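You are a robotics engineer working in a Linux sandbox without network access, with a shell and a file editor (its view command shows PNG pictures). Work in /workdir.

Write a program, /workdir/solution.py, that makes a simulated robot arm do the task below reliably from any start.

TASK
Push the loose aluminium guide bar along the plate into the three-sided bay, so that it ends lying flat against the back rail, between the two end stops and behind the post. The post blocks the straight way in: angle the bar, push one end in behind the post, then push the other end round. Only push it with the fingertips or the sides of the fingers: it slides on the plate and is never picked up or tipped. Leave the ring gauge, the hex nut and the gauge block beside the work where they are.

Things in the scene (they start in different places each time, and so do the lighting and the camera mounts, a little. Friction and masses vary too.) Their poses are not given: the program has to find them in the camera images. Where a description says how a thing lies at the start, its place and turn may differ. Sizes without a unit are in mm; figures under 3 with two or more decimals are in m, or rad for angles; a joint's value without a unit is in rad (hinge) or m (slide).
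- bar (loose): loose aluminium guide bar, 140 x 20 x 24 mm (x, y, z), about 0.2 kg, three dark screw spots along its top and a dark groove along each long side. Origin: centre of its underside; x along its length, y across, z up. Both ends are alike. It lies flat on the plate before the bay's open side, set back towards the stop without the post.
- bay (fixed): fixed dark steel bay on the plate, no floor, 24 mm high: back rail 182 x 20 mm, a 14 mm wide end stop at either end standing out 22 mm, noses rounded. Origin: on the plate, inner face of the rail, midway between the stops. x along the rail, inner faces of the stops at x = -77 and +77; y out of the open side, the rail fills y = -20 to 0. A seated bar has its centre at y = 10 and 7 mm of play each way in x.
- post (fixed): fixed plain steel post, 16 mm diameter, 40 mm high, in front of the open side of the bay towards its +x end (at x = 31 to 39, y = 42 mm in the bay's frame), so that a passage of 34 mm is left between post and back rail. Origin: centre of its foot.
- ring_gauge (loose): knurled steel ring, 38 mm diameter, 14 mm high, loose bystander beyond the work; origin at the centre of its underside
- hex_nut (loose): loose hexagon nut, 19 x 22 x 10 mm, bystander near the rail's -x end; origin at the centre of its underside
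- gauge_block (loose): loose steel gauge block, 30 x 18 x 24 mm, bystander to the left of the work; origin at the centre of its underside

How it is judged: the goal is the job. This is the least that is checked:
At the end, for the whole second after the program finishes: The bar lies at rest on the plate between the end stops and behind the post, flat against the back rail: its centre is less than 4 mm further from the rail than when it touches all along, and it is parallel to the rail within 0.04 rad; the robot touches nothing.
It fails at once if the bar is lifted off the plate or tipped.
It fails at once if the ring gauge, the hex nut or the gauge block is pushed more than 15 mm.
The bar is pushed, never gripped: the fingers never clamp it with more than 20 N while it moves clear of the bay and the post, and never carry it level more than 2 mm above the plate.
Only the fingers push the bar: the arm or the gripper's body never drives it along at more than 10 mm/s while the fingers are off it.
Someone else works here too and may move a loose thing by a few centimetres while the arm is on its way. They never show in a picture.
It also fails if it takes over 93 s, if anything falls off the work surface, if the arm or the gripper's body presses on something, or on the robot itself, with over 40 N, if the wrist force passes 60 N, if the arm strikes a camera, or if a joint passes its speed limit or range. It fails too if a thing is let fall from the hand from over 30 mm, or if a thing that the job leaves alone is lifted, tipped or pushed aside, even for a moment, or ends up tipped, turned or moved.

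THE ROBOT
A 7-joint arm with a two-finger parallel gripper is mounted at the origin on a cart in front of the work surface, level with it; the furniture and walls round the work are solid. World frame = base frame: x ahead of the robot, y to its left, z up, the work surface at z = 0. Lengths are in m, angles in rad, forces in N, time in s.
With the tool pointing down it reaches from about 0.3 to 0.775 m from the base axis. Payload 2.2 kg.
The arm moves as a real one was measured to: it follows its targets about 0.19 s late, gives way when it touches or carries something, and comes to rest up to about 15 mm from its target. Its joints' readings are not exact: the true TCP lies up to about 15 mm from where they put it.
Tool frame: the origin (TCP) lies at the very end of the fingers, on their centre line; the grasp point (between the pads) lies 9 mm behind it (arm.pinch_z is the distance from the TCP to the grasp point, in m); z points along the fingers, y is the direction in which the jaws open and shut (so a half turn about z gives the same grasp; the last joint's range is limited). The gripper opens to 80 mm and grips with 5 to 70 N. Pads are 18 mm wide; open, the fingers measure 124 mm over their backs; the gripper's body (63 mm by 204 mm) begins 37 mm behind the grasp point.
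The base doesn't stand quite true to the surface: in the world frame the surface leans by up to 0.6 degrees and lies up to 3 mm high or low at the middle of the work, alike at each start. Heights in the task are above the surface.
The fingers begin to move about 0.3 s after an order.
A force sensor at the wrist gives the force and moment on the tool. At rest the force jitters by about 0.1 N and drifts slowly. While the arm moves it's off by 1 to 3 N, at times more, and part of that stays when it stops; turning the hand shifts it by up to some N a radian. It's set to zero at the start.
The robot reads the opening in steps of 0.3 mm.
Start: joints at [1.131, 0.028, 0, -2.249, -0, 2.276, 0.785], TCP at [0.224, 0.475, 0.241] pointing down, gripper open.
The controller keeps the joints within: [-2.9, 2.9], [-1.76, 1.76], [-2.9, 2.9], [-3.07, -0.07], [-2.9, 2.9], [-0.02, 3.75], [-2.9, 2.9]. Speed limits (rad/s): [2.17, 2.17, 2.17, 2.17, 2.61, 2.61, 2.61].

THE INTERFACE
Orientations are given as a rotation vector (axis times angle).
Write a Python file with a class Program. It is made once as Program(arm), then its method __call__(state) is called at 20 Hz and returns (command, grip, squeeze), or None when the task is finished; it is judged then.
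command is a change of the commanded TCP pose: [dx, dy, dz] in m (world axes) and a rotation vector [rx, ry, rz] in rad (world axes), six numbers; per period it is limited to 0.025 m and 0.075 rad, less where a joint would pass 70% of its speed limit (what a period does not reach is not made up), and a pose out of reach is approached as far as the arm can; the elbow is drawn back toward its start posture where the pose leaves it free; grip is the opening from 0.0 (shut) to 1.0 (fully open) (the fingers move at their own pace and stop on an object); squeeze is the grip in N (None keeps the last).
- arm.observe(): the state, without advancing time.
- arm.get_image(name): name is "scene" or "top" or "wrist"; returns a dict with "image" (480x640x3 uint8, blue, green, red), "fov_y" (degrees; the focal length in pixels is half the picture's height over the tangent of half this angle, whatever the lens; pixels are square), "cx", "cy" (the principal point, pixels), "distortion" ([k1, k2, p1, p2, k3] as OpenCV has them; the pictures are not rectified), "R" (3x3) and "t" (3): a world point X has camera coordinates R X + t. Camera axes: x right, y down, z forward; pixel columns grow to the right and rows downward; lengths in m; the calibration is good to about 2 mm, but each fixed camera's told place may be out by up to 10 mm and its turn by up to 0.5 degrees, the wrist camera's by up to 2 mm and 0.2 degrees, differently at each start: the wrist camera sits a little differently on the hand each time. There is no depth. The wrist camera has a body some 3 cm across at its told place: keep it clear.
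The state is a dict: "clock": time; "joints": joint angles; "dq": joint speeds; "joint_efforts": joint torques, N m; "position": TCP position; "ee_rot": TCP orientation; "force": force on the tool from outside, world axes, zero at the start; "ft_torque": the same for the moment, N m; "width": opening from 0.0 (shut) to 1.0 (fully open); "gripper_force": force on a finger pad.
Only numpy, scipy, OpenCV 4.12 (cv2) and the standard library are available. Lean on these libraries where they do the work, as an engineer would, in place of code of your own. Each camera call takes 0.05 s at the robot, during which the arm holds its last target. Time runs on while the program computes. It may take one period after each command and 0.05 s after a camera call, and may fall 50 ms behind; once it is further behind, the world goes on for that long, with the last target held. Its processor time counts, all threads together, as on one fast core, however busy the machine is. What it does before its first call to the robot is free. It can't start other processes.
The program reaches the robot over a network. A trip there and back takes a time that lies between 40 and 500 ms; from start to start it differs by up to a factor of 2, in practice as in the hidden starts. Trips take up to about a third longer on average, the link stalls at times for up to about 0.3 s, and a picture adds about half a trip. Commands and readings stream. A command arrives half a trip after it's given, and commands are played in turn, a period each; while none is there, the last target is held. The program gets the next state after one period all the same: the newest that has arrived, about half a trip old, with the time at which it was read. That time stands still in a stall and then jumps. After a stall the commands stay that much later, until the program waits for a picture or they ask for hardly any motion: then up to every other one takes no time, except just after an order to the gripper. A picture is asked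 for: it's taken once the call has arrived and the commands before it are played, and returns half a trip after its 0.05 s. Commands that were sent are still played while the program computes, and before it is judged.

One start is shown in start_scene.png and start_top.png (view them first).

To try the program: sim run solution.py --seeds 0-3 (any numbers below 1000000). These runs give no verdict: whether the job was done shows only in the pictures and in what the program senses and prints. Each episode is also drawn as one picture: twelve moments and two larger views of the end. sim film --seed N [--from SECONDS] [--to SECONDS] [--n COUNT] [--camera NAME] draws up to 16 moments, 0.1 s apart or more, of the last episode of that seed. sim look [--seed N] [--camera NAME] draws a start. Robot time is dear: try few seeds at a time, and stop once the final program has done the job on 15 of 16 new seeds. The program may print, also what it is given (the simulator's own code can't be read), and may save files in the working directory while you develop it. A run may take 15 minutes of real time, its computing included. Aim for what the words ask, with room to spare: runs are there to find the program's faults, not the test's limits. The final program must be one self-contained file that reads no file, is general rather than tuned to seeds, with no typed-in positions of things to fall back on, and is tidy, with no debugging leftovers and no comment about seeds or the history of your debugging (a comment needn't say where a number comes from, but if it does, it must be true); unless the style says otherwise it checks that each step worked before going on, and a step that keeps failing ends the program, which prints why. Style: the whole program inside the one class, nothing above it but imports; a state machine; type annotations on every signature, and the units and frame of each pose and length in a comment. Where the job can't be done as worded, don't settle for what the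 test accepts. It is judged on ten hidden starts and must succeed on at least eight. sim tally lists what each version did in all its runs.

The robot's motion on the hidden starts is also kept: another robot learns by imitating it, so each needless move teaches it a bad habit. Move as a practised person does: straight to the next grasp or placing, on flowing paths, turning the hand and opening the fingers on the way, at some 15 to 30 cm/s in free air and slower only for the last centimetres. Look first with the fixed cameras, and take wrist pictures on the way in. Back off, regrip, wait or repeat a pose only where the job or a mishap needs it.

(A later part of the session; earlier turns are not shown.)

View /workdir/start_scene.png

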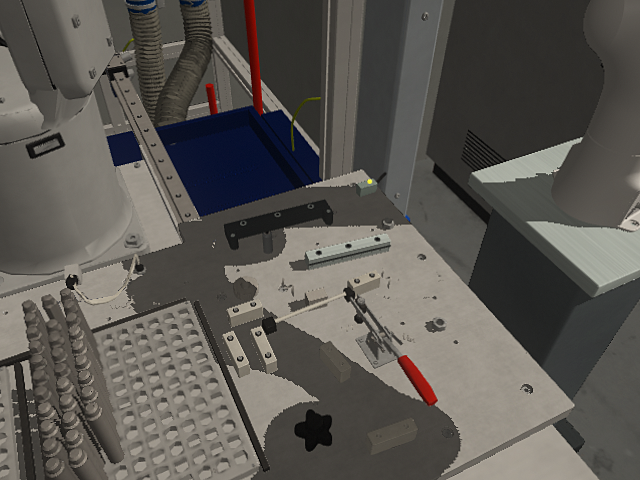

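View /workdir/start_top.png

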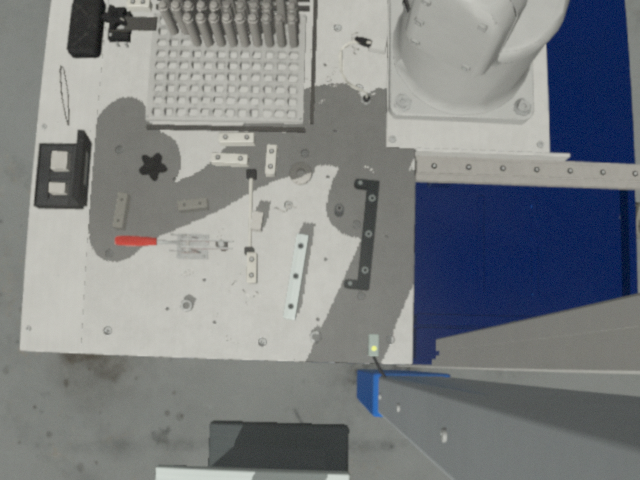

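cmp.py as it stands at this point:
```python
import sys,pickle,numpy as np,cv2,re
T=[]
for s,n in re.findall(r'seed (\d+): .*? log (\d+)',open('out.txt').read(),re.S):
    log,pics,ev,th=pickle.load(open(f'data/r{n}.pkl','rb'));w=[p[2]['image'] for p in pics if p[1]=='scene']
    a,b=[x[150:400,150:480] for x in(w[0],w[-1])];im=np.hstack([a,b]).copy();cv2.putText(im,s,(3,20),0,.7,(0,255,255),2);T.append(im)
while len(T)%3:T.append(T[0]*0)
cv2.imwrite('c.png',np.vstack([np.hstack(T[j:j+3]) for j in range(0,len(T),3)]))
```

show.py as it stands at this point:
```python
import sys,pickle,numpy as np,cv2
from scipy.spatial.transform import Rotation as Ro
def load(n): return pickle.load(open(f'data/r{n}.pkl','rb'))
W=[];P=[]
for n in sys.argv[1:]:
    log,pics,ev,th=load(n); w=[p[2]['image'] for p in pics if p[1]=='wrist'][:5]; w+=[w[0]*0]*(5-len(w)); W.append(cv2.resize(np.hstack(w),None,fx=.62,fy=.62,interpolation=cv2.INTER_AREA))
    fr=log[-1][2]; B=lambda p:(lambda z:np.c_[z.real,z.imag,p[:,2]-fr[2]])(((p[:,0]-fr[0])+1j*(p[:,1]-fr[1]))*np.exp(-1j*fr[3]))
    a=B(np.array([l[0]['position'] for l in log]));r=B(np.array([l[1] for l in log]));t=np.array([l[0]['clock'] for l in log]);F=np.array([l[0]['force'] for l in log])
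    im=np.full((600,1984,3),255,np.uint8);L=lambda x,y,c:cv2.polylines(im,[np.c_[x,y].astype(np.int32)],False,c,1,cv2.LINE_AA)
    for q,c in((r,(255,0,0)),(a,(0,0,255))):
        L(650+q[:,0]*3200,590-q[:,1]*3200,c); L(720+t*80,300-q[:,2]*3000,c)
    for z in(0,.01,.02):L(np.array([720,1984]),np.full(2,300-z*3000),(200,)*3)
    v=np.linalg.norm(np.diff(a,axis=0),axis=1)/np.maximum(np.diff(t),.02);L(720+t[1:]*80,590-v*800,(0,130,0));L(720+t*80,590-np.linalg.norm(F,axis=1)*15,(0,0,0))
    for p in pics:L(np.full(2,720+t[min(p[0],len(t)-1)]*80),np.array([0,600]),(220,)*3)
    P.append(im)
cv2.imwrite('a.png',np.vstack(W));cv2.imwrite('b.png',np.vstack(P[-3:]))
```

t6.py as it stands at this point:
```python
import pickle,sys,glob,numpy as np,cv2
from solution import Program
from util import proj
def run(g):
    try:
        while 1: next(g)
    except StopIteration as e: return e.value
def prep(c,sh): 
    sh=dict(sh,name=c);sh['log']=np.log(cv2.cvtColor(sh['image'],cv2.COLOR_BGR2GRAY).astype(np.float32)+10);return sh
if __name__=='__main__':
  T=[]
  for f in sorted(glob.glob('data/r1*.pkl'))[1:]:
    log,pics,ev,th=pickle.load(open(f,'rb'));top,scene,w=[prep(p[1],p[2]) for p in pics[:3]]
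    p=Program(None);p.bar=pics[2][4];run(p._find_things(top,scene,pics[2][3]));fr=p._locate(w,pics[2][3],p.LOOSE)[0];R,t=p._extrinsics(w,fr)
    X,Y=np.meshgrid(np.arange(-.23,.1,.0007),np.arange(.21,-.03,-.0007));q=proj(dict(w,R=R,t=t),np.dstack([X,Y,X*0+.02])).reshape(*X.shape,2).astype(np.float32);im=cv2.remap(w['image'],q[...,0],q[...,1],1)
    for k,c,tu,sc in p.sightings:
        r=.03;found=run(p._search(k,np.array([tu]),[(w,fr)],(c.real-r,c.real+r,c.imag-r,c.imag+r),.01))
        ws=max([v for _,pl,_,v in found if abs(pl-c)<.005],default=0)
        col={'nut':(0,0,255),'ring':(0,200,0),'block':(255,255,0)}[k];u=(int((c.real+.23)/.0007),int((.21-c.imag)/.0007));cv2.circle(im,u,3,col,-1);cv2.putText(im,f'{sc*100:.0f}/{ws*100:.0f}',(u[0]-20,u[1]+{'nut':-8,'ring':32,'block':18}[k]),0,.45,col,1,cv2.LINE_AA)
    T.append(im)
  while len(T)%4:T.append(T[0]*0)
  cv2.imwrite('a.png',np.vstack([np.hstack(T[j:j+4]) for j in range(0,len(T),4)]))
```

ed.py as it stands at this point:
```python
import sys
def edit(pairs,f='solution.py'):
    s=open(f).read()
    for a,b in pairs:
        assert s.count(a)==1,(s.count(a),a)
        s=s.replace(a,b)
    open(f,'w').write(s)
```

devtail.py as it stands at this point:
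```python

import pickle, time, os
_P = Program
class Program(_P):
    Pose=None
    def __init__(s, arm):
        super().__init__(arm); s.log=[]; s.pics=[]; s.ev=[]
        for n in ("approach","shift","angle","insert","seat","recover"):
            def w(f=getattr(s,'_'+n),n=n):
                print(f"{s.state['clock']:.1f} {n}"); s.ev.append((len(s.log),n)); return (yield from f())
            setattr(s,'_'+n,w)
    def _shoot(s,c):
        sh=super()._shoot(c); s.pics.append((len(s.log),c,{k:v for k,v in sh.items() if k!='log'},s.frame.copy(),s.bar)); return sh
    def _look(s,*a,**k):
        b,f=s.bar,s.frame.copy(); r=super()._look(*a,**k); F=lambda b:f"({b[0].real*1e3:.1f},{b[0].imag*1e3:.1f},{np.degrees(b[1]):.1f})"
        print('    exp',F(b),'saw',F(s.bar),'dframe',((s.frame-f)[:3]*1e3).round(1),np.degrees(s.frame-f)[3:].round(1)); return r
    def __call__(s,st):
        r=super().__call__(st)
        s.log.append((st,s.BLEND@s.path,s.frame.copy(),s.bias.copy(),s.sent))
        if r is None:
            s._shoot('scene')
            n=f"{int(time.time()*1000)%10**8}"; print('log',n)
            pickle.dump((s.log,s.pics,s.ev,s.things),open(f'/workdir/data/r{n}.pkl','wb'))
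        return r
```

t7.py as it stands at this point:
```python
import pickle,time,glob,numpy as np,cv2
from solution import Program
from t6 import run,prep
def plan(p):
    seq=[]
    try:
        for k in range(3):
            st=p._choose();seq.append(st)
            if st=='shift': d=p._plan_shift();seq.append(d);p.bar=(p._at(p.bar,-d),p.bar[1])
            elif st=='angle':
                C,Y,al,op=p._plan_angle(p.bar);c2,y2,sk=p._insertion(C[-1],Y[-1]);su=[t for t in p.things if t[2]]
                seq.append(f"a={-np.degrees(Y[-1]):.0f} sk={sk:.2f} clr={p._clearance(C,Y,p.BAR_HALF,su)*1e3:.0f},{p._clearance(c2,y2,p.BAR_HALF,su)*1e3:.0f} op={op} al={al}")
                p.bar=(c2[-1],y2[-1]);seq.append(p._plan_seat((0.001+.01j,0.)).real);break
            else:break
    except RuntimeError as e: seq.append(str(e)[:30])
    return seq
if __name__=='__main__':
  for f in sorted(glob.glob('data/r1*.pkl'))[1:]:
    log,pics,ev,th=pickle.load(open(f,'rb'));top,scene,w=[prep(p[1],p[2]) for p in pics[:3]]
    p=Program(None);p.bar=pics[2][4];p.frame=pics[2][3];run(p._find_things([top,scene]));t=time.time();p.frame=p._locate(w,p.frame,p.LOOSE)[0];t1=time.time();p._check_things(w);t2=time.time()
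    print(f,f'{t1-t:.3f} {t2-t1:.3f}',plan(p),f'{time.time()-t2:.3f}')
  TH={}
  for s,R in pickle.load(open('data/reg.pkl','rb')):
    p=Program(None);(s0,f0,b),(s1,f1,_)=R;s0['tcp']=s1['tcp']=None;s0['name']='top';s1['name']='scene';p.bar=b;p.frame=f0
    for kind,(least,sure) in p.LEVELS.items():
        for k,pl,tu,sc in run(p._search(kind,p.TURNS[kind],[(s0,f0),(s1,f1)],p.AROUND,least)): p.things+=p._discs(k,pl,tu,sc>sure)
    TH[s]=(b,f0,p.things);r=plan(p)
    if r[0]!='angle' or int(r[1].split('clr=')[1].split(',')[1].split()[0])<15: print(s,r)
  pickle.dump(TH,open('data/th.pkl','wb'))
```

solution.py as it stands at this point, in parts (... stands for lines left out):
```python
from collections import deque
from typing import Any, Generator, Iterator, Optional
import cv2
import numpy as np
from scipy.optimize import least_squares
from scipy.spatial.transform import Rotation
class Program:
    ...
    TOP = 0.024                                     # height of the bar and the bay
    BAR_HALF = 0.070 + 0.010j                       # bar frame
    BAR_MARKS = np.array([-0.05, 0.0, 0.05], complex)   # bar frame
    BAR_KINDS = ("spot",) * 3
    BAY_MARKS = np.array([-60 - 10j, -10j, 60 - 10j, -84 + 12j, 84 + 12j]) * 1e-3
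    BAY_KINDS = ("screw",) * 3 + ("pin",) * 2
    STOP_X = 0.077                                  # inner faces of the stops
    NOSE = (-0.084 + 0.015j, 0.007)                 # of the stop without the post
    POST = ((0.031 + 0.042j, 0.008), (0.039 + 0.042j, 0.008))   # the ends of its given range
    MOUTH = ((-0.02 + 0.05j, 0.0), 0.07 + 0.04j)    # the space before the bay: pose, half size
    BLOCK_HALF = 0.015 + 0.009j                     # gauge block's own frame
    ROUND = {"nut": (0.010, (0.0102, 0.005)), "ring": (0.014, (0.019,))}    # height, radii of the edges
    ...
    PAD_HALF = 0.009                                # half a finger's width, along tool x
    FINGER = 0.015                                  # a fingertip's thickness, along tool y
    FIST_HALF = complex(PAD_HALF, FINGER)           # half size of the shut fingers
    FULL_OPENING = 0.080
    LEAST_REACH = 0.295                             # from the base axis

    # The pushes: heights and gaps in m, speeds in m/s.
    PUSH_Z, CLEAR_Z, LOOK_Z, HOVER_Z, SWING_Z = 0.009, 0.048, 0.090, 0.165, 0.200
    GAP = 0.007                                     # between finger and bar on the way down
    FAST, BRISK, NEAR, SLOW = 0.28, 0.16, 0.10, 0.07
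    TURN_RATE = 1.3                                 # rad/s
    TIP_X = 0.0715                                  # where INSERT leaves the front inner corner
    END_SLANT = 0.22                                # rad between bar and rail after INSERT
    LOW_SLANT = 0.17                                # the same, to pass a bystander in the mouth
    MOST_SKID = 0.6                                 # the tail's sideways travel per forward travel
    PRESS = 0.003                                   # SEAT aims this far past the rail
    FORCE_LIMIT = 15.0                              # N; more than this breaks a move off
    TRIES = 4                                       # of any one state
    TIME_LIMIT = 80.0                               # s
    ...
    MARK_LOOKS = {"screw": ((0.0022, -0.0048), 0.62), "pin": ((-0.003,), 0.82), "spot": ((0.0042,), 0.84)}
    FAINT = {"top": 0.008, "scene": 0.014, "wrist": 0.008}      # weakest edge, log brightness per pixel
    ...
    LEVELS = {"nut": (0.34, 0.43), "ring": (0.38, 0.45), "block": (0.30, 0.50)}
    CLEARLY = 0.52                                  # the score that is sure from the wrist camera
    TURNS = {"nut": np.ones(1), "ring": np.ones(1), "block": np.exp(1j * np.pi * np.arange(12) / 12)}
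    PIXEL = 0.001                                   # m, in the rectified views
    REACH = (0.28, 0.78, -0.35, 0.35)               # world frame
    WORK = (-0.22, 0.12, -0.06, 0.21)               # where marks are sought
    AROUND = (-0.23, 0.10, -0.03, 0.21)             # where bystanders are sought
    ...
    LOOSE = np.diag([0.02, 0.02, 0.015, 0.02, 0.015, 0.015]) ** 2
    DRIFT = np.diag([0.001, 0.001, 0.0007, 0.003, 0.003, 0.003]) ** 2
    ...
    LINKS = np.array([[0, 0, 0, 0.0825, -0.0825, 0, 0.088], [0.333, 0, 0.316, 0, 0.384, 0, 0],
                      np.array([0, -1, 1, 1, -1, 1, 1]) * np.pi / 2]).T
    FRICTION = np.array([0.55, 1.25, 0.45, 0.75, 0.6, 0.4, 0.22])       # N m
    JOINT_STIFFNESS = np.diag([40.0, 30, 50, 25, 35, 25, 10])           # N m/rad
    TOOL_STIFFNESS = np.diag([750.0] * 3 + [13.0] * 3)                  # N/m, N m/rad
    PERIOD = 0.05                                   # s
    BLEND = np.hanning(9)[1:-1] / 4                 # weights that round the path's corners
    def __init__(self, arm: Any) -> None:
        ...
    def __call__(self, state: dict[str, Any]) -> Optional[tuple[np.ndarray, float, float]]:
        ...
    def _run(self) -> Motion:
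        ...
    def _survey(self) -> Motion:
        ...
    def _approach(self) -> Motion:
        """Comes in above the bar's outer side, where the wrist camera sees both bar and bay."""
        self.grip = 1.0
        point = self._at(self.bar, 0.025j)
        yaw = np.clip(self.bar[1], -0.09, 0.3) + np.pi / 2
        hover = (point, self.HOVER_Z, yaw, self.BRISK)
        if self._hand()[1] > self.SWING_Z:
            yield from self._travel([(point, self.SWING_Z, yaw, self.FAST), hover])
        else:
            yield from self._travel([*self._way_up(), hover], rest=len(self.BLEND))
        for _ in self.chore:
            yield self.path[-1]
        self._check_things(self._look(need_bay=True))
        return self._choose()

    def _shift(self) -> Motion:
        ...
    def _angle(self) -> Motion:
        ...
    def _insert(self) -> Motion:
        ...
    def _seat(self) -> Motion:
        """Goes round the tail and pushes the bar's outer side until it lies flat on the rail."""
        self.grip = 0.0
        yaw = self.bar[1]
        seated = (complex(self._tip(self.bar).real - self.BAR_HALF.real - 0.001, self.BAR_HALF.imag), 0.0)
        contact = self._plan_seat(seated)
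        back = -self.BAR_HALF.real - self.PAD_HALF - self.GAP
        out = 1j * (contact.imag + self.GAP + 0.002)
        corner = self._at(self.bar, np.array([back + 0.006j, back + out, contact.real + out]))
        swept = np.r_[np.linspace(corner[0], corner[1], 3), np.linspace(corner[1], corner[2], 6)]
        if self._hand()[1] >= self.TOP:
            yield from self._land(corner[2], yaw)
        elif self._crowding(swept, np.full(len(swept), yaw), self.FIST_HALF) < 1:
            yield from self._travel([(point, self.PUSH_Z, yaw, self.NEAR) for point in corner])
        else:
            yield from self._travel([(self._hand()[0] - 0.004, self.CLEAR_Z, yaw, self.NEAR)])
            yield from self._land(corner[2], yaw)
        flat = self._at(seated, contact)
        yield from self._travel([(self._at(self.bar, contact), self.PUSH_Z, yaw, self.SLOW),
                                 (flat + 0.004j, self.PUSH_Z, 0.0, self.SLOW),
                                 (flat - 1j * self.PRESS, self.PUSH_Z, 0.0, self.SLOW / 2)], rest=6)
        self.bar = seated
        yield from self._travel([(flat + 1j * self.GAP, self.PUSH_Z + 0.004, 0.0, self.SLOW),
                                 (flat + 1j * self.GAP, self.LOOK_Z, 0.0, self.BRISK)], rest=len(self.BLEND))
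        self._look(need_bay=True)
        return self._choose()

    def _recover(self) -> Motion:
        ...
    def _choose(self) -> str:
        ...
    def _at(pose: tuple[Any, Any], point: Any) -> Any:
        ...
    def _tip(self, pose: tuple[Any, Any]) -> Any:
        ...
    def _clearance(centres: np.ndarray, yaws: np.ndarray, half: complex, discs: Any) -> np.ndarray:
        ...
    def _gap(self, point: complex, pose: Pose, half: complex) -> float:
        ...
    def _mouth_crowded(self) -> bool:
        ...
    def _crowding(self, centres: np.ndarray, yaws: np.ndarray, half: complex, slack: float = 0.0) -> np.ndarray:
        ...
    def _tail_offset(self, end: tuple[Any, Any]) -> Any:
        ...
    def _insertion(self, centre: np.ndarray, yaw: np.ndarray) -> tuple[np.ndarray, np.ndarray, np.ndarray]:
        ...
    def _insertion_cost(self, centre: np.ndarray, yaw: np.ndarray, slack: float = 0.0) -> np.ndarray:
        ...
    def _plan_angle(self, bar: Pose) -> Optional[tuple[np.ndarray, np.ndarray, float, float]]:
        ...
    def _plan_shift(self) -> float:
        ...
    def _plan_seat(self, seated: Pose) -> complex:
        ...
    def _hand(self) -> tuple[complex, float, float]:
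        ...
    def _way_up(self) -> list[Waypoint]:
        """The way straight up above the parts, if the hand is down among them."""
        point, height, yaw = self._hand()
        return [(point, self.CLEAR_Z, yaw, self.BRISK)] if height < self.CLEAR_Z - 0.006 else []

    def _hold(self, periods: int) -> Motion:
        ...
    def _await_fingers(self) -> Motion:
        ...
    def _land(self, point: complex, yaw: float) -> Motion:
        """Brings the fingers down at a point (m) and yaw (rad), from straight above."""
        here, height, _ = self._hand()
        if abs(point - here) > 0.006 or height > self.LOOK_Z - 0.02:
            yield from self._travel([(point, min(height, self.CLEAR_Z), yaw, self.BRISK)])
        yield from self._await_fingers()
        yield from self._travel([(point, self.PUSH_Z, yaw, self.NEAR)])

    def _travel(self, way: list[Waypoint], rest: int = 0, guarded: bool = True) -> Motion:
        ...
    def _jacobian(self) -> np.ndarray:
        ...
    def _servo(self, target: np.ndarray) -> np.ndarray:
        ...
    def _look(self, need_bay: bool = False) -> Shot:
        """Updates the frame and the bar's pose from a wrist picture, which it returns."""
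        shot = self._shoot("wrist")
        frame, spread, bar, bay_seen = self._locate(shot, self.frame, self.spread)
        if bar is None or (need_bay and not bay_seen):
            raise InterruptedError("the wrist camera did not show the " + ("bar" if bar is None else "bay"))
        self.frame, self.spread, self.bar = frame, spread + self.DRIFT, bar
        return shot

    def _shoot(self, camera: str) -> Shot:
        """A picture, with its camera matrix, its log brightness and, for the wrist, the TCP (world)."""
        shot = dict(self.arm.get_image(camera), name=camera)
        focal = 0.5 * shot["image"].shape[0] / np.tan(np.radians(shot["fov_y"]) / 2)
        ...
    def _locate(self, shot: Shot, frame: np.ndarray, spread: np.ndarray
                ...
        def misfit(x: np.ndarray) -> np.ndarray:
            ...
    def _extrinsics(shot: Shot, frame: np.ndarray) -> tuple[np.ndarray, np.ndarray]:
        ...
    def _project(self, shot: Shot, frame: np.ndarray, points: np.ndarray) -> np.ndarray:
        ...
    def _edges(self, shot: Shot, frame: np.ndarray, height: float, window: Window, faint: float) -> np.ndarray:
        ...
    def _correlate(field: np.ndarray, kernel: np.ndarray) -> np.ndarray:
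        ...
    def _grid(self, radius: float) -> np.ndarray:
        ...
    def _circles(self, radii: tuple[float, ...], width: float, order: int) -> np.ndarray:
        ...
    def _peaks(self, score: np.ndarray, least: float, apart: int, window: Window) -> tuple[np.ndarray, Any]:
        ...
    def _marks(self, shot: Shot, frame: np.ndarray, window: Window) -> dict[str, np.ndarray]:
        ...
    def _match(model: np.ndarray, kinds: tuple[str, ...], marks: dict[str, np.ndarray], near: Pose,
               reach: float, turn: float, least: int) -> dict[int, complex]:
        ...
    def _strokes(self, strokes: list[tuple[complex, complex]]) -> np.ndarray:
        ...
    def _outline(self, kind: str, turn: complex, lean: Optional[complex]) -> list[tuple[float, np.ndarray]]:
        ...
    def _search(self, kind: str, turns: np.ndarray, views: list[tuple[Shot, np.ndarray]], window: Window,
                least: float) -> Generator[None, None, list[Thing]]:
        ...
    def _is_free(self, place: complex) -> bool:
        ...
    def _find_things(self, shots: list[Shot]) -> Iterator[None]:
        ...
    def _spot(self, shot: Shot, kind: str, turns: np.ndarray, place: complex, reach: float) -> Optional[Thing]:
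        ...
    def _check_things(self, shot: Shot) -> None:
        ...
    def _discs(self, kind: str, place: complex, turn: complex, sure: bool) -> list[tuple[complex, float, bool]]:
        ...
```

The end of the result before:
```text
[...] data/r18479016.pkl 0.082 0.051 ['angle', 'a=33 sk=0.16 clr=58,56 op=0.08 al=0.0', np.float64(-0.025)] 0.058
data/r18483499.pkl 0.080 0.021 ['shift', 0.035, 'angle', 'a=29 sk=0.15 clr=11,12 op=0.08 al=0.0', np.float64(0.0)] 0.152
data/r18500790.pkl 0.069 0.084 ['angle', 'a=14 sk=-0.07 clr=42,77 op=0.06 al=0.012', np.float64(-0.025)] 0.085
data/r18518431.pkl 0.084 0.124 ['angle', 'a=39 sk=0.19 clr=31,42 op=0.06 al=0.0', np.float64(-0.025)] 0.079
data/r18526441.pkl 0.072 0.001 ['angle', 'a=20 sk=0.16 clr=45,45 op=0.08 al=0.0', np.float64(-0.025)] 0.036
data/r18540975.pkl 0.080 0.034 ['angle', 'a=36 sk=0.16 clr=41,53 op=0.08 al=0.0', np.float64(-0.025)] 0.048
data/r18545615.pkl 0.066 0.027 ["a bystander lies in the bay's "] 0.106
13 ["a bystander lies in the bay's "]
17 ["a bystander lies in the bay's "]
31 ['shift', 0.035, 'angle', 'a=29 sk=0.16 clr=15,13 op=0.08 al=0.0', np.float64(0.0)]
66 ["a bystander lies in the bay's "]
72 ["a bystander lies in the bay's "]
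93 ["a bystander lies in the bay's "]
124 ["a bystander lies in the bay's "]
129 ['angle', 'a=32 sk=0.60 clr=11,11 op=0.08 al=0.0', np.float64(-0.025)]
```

```bash
cd /workdir; sed -i 's/b,f=s.bar,s.frame.copy(); r=/b,f=s.bar,s.frame.copy(); r=/' devtail.py; cat > go.sh <<'E'
cat solution.py devtail.py > dev.py; sim run dev.py --seeds $1 > out.txt; grep -v drawn out.txt | grep -v printed: | sed 's/(forces.*limit)//; s/dframe.*//' | awk '/^    [0-9.]+ [a-z]+$/{printf "%s",$0;next}{print}'; python3 cmp.py; sim tally | tail -2
E
bash go.sh 31,201,205,208-212
```

View /workdir/c.png

```text
seed 31: ran (23.87 s)
  peaks : {'wrist_N': 31.67, 'joint_speed': 0.49}
    0.0 approach        exp (-93.1,118.0,3.1) saw (-92.9,118.3,3.1) 
    2.6 shift    5.3 approach        exp (-127.8,116.4,3.1) saw (-121.3,115.4,3.4) 
    7.1 angle        exp (-121.3,115.4,3.4) saw (-121.0,116.4,3.5) 
    9.8 insert        exp (-138.3,77.1,-28.5) saw (-135.3,76.7,-26.9) 
        exp (4.2,21.7,-9.7) saw (3.2,24.5,-11.0) 
    14.7 seat    In the step 'seat' the fingers met 15 N; looking again.
    16.5 recover    16.5 approach        exp (5.6,22.1,-9.3) saw (6.2,28.1,-14.1) 
    18.3 seat        exp (0.6,10.0,0.0) saw (6.8,10.0,0.1) 
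    Bar seated: 0.0 mm from the rail, 0.002 rad from parallel.
    log 19068816
seed 201: ran (20.42 s, 0.06 s of it while the program computed)
  peaks : {'wrist_N': 3.4, 'joint_speed': 0.49}
    0.0 approach        exp (-78.3,115.6,0.2) saw (-78.1,116.2,0.2) 
    2.6 shift    5.7 approach        exp (-128.1,116.1,0.2) saw (-124.6,114.8,0.7) 
    7.5 angle        exp (-124.6,114.8,0.7) saw (-124.2,115.6,0.9) 
    10.3 insert        exp (-142.3,75.6,-27.0) saw (-137.1,76.6,-25.9) 
        exp (4.2,21.7,-9.7) saw (1.4,22.6,-10.1) 
    15.2 seat        exp (-2.5,10.0,0.0) saw (6.8,10.2,-0.2) 
    Bar seated: 0.2 mm from the rail, 0.003 rad from parallel.
    log 19063350
seed 205: ran (5.08 s, 0.06 s of it while the program computed)
  peaks : {'wrist_N': 2.14, 'joint_speed': 0.38}
    0.0 approach        exp (-95.9,105.1,13.2) saw (-96.4,105.0,13.8) 
    Stopped, the job is not done: a bystander lies in the bay's mouth, and no push gets the bar past it untouched.
    log 19031071
seed 208: ran (14.52 s)
  peaks : {'wrist_N': 3.68, 'joint_speed': 0.45}
    0.0 approach        exp (-62.3,102.1,3.3) saw (-61.4,102.2,3.1) 
    2.8 angle        exp (-61.4,102.2,3.1) saw (-61.7,102.1,3.2) 
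    5.7 insert        exp (-69.3,43.6,-18.0) saw (-64.9,43.0,-17.1) 
        exp (5.4,25.0,-12.6) saw (1.8,26.9,-13.4) 
    9.3 seat        exp (-3.4,10.0,0.0) saw (6.2,10.2,-0.3) 
    Bar seated: 0.2 mm from the rail, 0.004 rad from parallel.
    log 19053583
seed 209: ran (14.71 s, 0.06 s of it while the program computed)
  peaks : {'wrist_N': 3.18, 'joint_speed': 0.47}
    0.0 approach        exp (-71.9,98.7,11.5) saw (-71.9,99.4,11.8) 
    2.8 angle        exp (-71.9,99.4,11.8) saw (-71.9,99.8,11.8) 
    5.6 insert        exp (-77.7,51.6,-25.5) saw (-71.6,48.5,-23.1) 
        exp (5.4,25.0,-12.6) saw (2.0,27.0,-14.1) 
    9.6 seat        exp (-3.5,10.0,0.0) saw (5.9,10.3,-0.2) 
    Bar seated: 0.3 mm from the rail, 0.003 rad from parallel.
    log 19071769
seed 210: ran (14.77 s)
  peaks : {'wrist_N': 4.19, 'joint_speed': 0.51}
    0.0 approach        exp (-81.6,114.0,-6.9) saw (-81.5,114.6,-6.9) 
    2.6 angle        exp (-81.5,114.6,-6.9) saw (-81.9,113.8,-6.7) 
    5.5 insert        exp (-101.0,71.8,-42.0) saw (-99.8,72.8,-40.7) 
        exp (5.4,25.0,-12.6) saw (5.4,27.2,-14.6) 
    9.8 seat        exp (-0.3,10.0,0.0) saw (4.9,10.1,-0.1) 
    Bar seated: 0.1 mm from the rail, 0.002 rad from parallel.
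    log 19113089
seed 211: ran (14.69 s)
  peaks : {'wrist_N': 3.77, 'joint_speed': 0.47}
    0.0 approach        exp (-77.6,98.4,6.1) saw (-77.6,98.8,6.1) 
    2.6 angle        exp (-77.6,98.8,6.1) saw (-77.5,98.2,6.0) 
    5.4 insert        exp (-85.4,55.6,-27.0) saw (-79.9,55.5,-25.9) 
        exp (5.4,25.0,-12.6) saw (2.6,25.7,-13.3) 
    9.4 seat        exp (-2.6,10.0,0.0) saw (5.0,10.2,-0.2) 
    Bar seated: 0.2 mm from the rail, 0.003 rad from parallel.
    log 19123489
seed 212: ran (15.61 s)
  peaks : {'wrist_N': 2.97, 'joint_speed': 0.45}
    0.0 approach    In the step 'approach' the wrist camera did not show the bay; looking again.
    2.9 recover    2.9 approach        exp (-74.1,101.5,11.0) saw (-74.7,102.0,11.1) 
    3.8 angle        exp (-74.7,102.0,11.1) saw (-74.9,101.4,11.2) 
    6.6 insert        exp (-80.9,54.0,-25.5) saw (-77.6,54.5,-24.5) 
        exp (5.4,25.0,-12.6) saw (2.5,24.2,-12.3) 
    10.5 seat        exp (-2.2,10.0,0.0) saw (5.1,10.1,-0.0) 
    Bar seated: 0.1 mm from the rail, 0.001 rad from parallel.
    log 19129848
8 run
version 5, dev.py: 8 runs, on seeds 31,201,205,208-212; peak wrist force 32 N, highest fall 3 mm, largest shift of a thing to be left alone 3 mm
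The program as it stands hasn't run.
```

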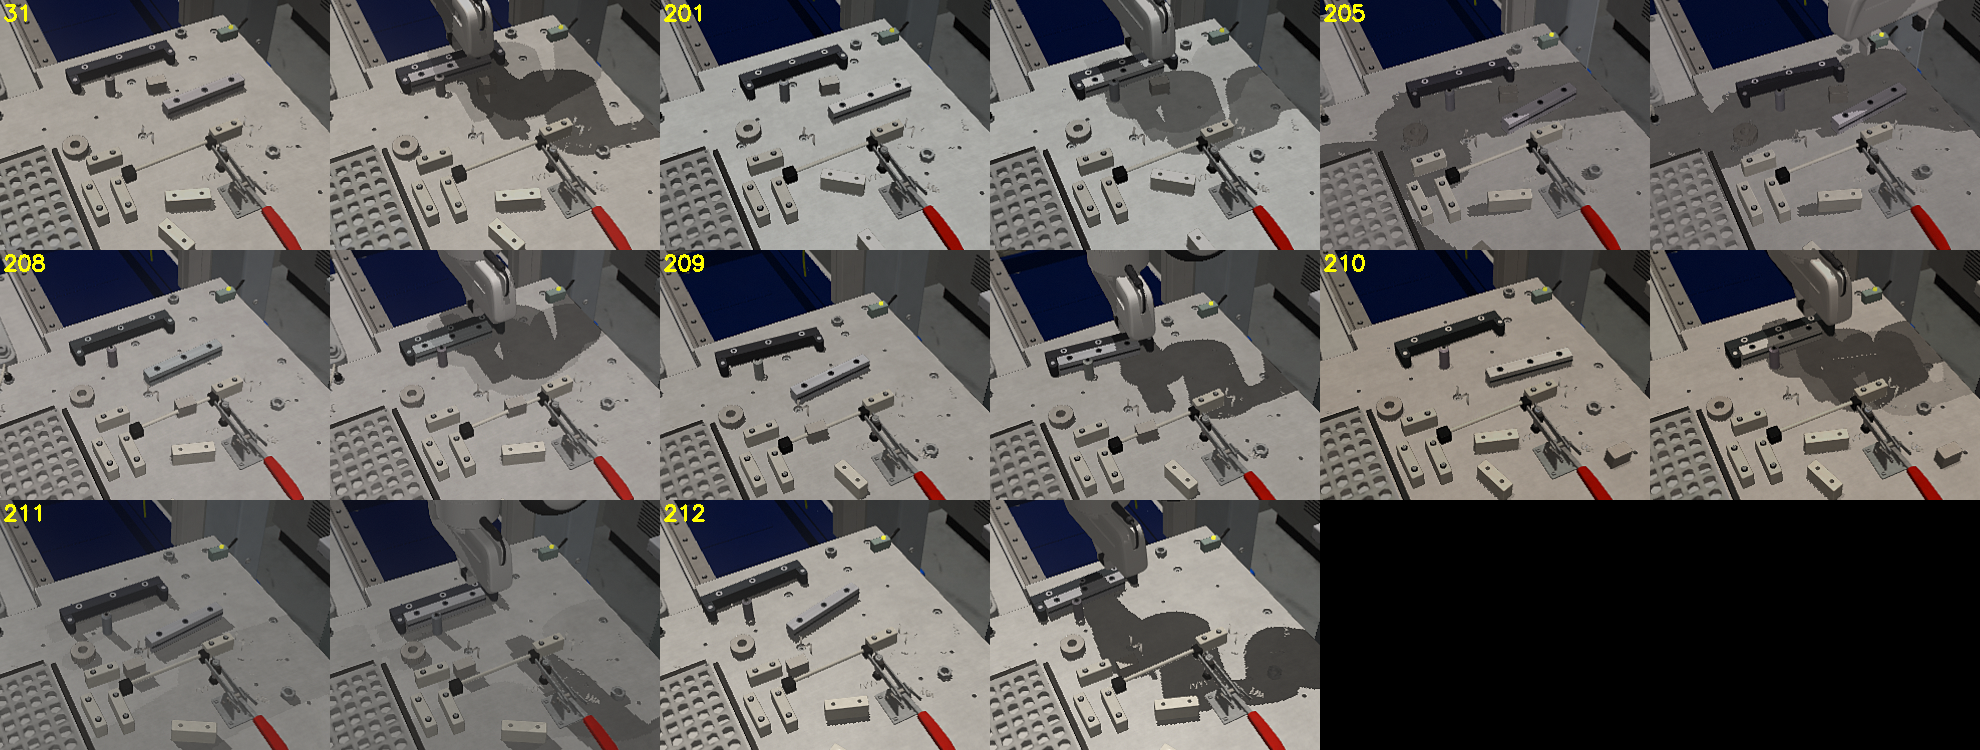

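```bash
cd /workdir; python3 show.py 19129848 19068816 19063350; python3 - <<'E'
import pickle,numpy as np,cv2
from t6 import *
np.set_printoptions(precision=1,suppress=True,linewidth=200)
log,pics,ev,th=pickle.load(open('data/r19068816.pkl','rb'))
for l in log:
    st,aim,fr=l[:3]
    if 14.9<st['clock']<17.2:
        B=lambda p:(lambda z:np.r_[z.real,z.imag,p[2]-fr[2]])(complex(*(p[:2]-fr[:2]))*np.exp(-1j*fr[3]))*1e3
        print(f"{st['clock']:.2f}",B(aim),B(st['position']),st['force'])
log,pics,ev,th=pickle.load(open('data/r19129848.pkl','rb'));p=Program(None);w=prep('wrist',pics[2][2]);print({k:np.round(v*1e3) for k,v in p._marks(w,pics[2][3],p.WORK).items()})
cv2.imwrite('c.png',w['image'])
E
```

View /workdir/a.png

View /workdir/b.png

```text
15.03 [-69.7  44.6   9.7] [-69.7  44.3   9.3] [-3.3  0.4  3.7]
15.06 [-69.9  44.6  11.6] [-69.9  44.3   9.2] [-1.5 -0.2  1.6]
15.12 [-70.2  44.6  14.6] [-69.9  44.3   9.1] [-1.6 -0.7  1.7]
15.17 [-70.6  44.6  18.7] [-69.9  44.3   9.1] [-1.9 -0.3  1.8]
15.21 [-71.1  44.6  23.5] [-69.9  44.3   9.1] [-2.2 -0.4  1.6]
15.28 [-71.6  44.6  28.4] [-69.9  44.3   9.2] [-2.  -0.4  1.6]
15.32 [-72.1  44.6  33.3] [-69.8  44.3   9.3] [-2.3 -0.5  0. ]
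15.38 [-72.3  44.6  38. ] [-69.8  44.3   9.5] [-1.7 -0.5 -1.5]
15.42 [-71.5  44.8  42.1] [-69.8  44.3  10.1] [-1.4 -0.7 -2.1]
15.47 [-69.   45.3  45.2] [-69.7  44.4  11.9] [-1.4 -0.6 -1.9]
15.52 [-64.4  46.   47. ] [-69.7  44.6  13.9] [-1.5 -0.4 -2.4]
15.56 [-58.2  47.1  47.8] [-69.8  44.8  16.7] [-1.4  0.2 -2. ]
15.62 [-50.9  48.2  48. ] [-69.7  45.2  22.2] [-1.9 -0.2 -1.7]
15.68 [-43.3  49.4  48. ] [-69.5  45.5  26.9] [-2.5 -0.5 -1.2]
15.72 [-35.8  50.7  48. ] [-69.1  45.7  31.6] [-2.4 -0.2 -0.4]
15.78 [-28.2  51.9  48. ] [-68.7  45.9  35.7] [-3.8 -0.1  0.1]
15.82 [-20.6  53.1  48. ] [-68.1  46.2  38.4] [-6.2 -0.3  0.4]
15.88 [-13.1  54.3  48. ] [-67.3  47.3  40.5] [-10.4   0.4   1.1]
15.93 [-5.8 55.5 47.8] [-66.7  48.8  41.2] [-13.4   0.8   0.7]
15.96 [-0.4 56.4 47.2] [-66.3  50.1  41.5] [-15.3   1.5   1.4]
16.02 [-0.1 56.8 46.1] [-65.4  53.1  41.5] [-19.6   3.    2.5]
16.07 [-7.5 56.3 44.7] [-64.9  55.2  41.3] [-21.9   3.5   3. ]
16.12 [-22.3  55.1  43.5] [-64.2  57.9  40.7] [-24.7   4.2   2.8]
16.17 [-40.5  53.5  42.6] [-63.8  59.8  40. ] [-29.8   1.6   4.9]
16.22 [-56.6  52.1  42.2] [-63.8  60.4  39.2] [-31.4   2.2   5.6]
16.27 [-66.8  51.2  42.1] [-64.   60.5  38. ] [-30.3   3.5   5.2]
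16.32 [-71.2  50.8  42. ] [-64.6  60.6  36.7] [-23.2   2.8   2.9]
16.38 [-72.2  50.7  42. ] [-65.1  60.4  35.6] [-18.    3.7   2.1]
16.42 [-72.2  50.7  42. ] [-65.7  59.7  34.5] [-11.4   3.2   0.7]
16.47 [-72.1  50.7  42.2] [-66.6  57.7  33.2] [-4.8  1.3 -1.2]
16.71 [-71.6  50.7  42.9] [-72.   44.6  37.5] [ 0.2 -1.2  0.1]
16.76 [-70.4  50.6  44.7] [-72.3  43.7  39.3] [-0.3 -1.1  0.1]
16.81 [-68.5  50.5  47.7] [-72.3  43.5  40.8] [-0.3 -1.   0.2]
16.86 [-65.8  50.4  51.6] [-72.   43.7  41.9] [-0.5 -1.   0.3]
16.90 [-62.8  50.3  56.2] [-71.6  44.2  42.6] [-0.7 -0.7  0. ]
16.96 [-59.6  50.1  60.9] [-70.9  45.1  43.3] [-0.5 -0.3  0.1]
17.00 [-56.5  50.   65.7] [-70.4  45.9  43.8] [-0.7 -0.1 -0.6]
17.06 [-53.4  49.8  70.4] [-69.1  47.1  44.9] [-0.5 -0.4 -1. ]
17.10 [-50.2  49.7  75.1] [-67.8  47.8  46.1] [-0.2 -0.7 -0.9]
17.15 [-47.1  49.5  79.9] [-65.6  48.5  48.5] [-0.6 -0.6 -1.3]
{'screw': array([], dtype=complex128), 'pin': array([-79.-12.j]), 'spot': array([-158. -39.j,  107. +59.j, -122. +72.j,  -71. +83.j,   71. +88.j,  -21. +94.j,   84.+155.j,   57.+157.j, -104.+190.j, -131.+191.j,  109.+198.j,   30.+200.j])}
```

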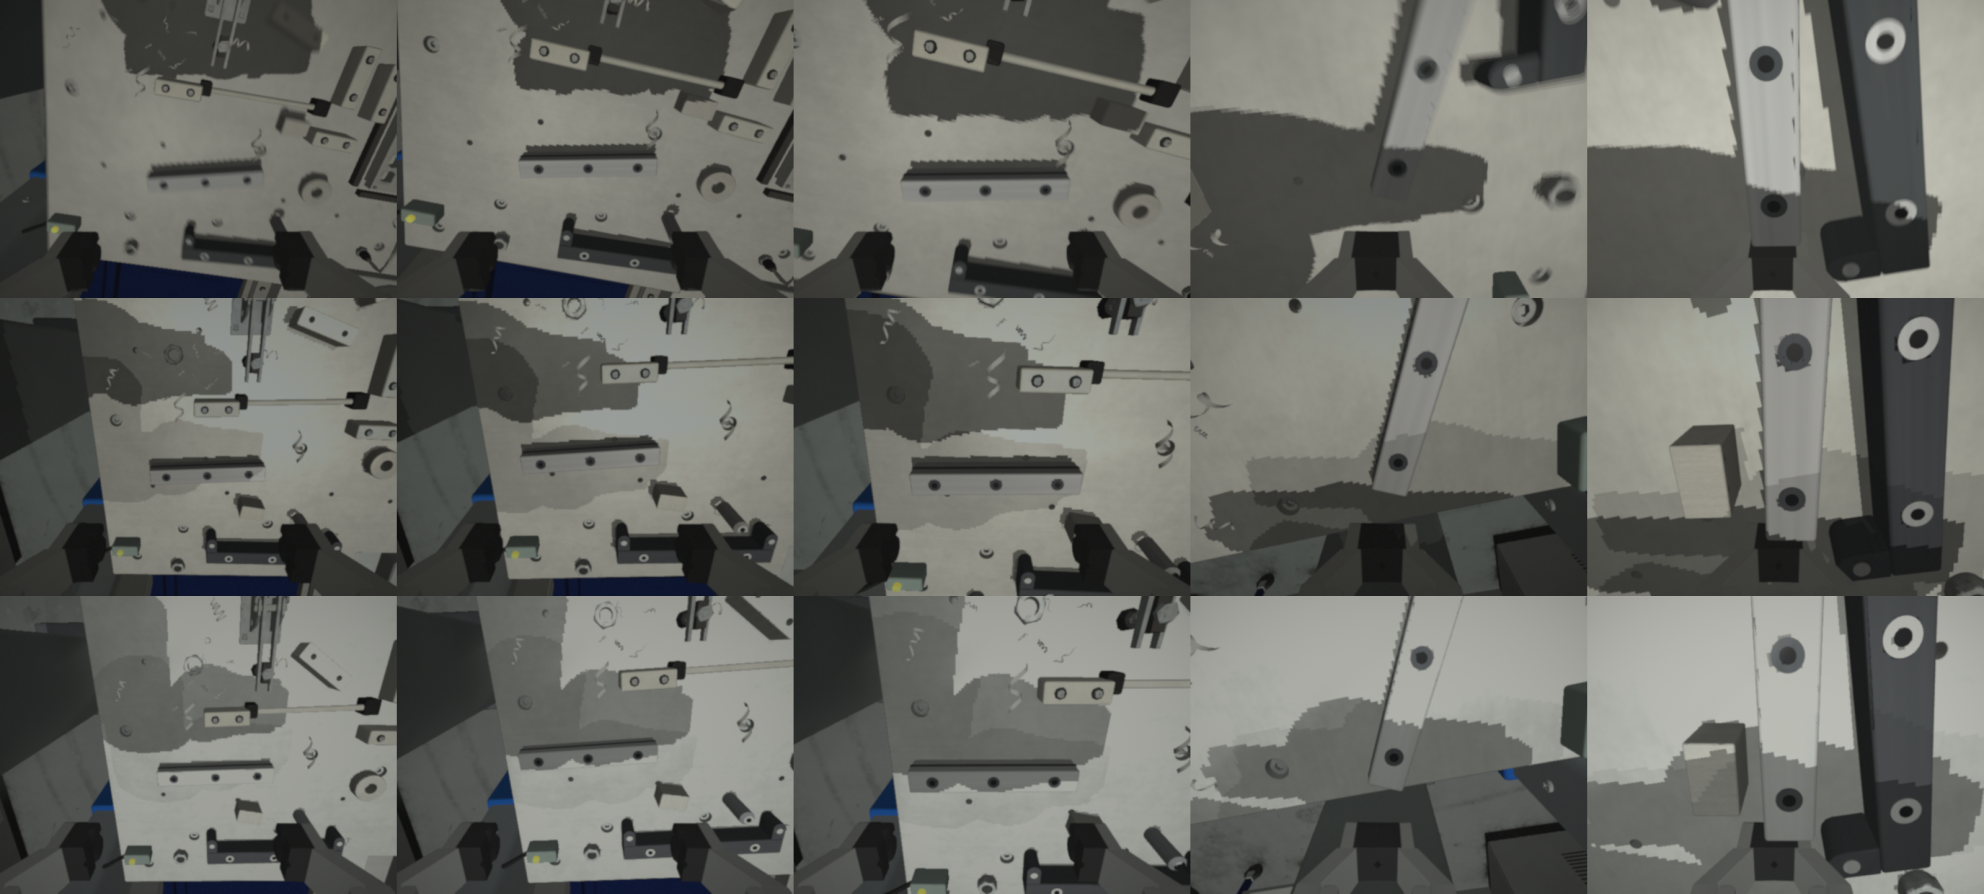

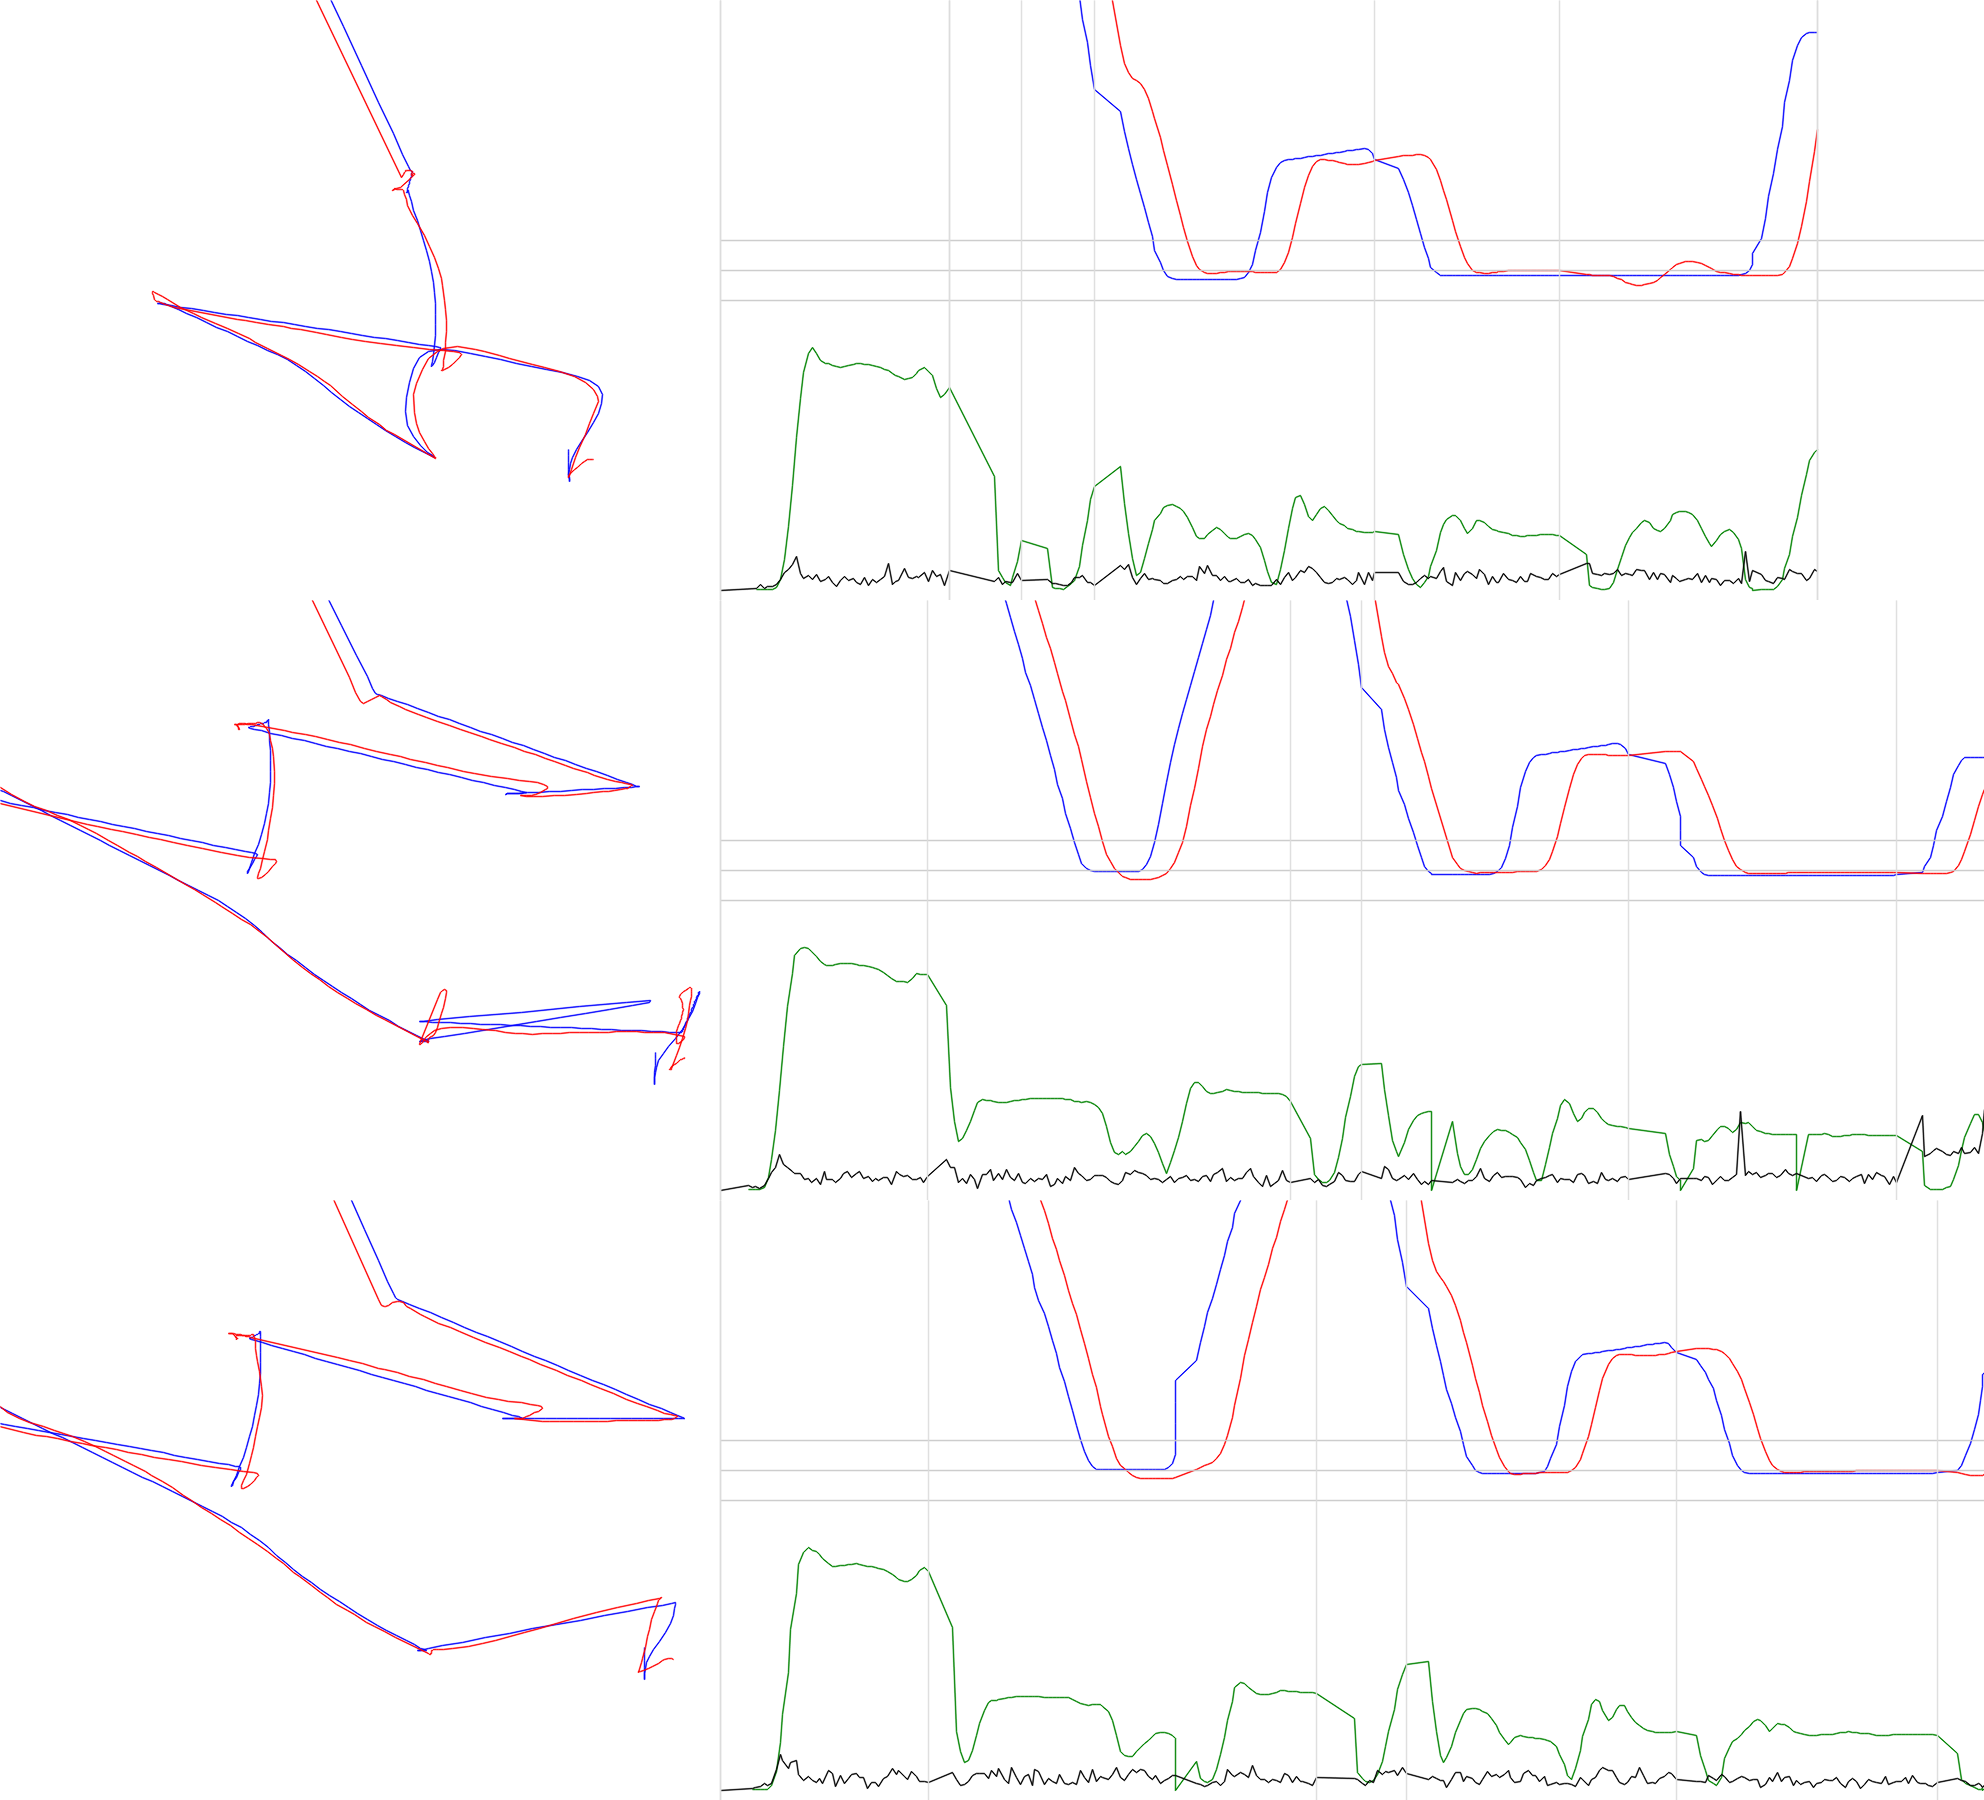

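```bash
cd /workdir; python3 - <<'E'
from ed import edit
edit([
('''        """The way straight up above the parts, if the hand is down among them."""
        point, height, yaw = self._hand()
        return [(point, self.CLEAR_Z, yaw, self.BRISK)] if height < self.CLEAR_Z - 0.006 else []
''','''        """The way up above the parts. Fingers at the bar draw back level first: rubbing up a
        bar that is held by the bay would lift it."""
        point, height, yaw = self._hand()
        if height > self.CLEAR_Z - 0.008:
            return []
        way = []
        if height < self.PUSH_Z + 0.005:
            local = (point - self.bar[0]) * np.exp(-1j * self.bar[1])
            away = np.sign(local.real) if abs(local.real) > self.BAR_HALF.real else 1j * np.sign(local.imag)
            point += self._at((0j, self.bar[1]), away * (self.GAP + self.PRESS))
            way.append((point, height, yaw, self.SLOW / 2))
        return [*way, (point, self.CLEAR_Z, yaw, self.BRISK)]
'''),
('''            yield from self._travel([(self._hand()[0] - 0.004, self.CLEAR_Z, yaw, self.NEAR)])
''','''            yield from self._travel(self._way_up())
'''),
('''        yield from self._travel([(flat + 1j * self.GAP, self.PUSH_Z + 0.004, 0.0, self.SLOW),
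                                 (flat + 1j * self.GAP, self.LOOK_Z, 0.0, self.BRISK)], rest=len(self.BLEND))
''','''        way = self._way_up()
        yield from self._travel([*way, (way[-1][0], self.LOOK_Z, 0.0, self.BRISK)], rest=len(self.BLEND))
'''),
('''        hover = (point, self.HOVER_Z, yaw, self.BRISK)
        if self._hand()[1] > self.SWING_Z:
            yield from self._travel([(point, self.SWING_Z, yaw, self.FAST), hover])
        else:
            yield from self._travel([*self._way_up(), hover], rest=len(self.BLEND))
''','''        here, height, _ = self._hand()
        if height > self.SWING_Z:
            short = point + 0.03 * np.exp(1j * np.angle(here - point))      # slows down for a sharp picture
            yield from self._travel([(short, self.SWING_Z, yaw, self.FAST), (point, self.HOVER_Z, yaw, 0.12)])
        else:
            yield from self._travel([*self._way_up(), (point, self.HOVER_Z, yaw, self.BRISK)], rest=len(self.BLEND))
'''),
("0.090, 0.165, 0.200","0.090, 0.160, 0.195"),
('''which it returns."""
        shot = self._shoot("wrist")
        frame, spread, bar, bay_seen = self._locate(shot, self.frame, self.spread)
        if bar is None or (need_bay and not bay_seen):
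            raise InterruptedError("the wrist camera did not show the " + ("bar" if bar is None else "bay"))
        self.frame, self.spread, self.bar = frame, spread + self.DRIFT, bar
        return shot
''','''which it returns.

        If the first picture shows too little it may be blurred; the hand is still for the second.
        """
        for _ in range(2):
            shot = self._shoot("wrist")
            frame, spread, bar, bay_seen = self._locate(shot, self.frame, self.spread)
            if bar is not None and (bay_seen or not need_bay):
                self.frame, self.spread, self.bar = frame, spread + self.DRIFT, bar
                return shot
        raise InterruptedError("the wrist camera did not show the " + ("bar" if bar is None else "bay"))
'''),
])
E
cat > t8.py <<'E'
import pickle,numpy as np,collections
from solution import Program
from t7 import plan
TH=pickle.load(open('data/th.pkl','rb'));rng=np.random.default_rng(0);C=collections.Counter()
for s,(b,f,th) in TH.items():
    if s in(13,17,31,66,72,93,124):continue
    for k in range(10):
        p=Program(None);p.frame=f;p.things=th;d=rng.uniform(.02,.045)*np.exp(2j*np.pi*rng.random());p.bar=(b[0]+d,b[1]+rng.uniform(-.25,.25))
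        if p._clearance(np.array([p.bar[0]]),np.array([p.bar[1]]),p.BAR_HALF,[t for t in th if t[2]]+[*p.POST,p.NOSE])<.015 or p._at((complex(*f[:2]),f[3]),p._at(p.bar,-.07)).real<.32: continue
        b0=p.bar;r=plan(p);key=r[0] if isinstance(r[-1],float) or r[0]=='insert' else 'FAIL';C[key]+=1
        if key=='FAIL':print(s,np.round(b0[0]*1e3),np.degrees(b0[1]).round(),r)
print(C)
E
OMP_NUM_THREADS=1 python3 t8.py
```

```text
0 (-101+67j) 13.0 ['no clear push leads into the b']
1 (-46+88j) 23.0 ['no clear push leads into the b']
10 (-57+69j) 20.0 ['no clear push leads into the b']
15 (-87+81j) 14.0 ['no clear push leads into the b']
28 (-81+98j) 1.0 ['no clear push leads into the b']
28 (-101+112j) -0.0 ['no clear push leads into the b']
46 (-106+89j) 11.0 ['no clear push leads into the b']
52 (-98+59j) 13.0 ['no clear push leads into the b']
97 (-73+69j) 29.0 ['no clear push leads into the b']
97 (-64+79j) 26.0 ['no clear push leads into the b']
117 (-46+91j) 22.0 ['no clear push leads into the b']
129 (-103+104j) -6.0 ['no clear push leads into the b']
Counter({'angle': 452, 'shift': 14, 'FAIL': 12, 'insert': 9})
```

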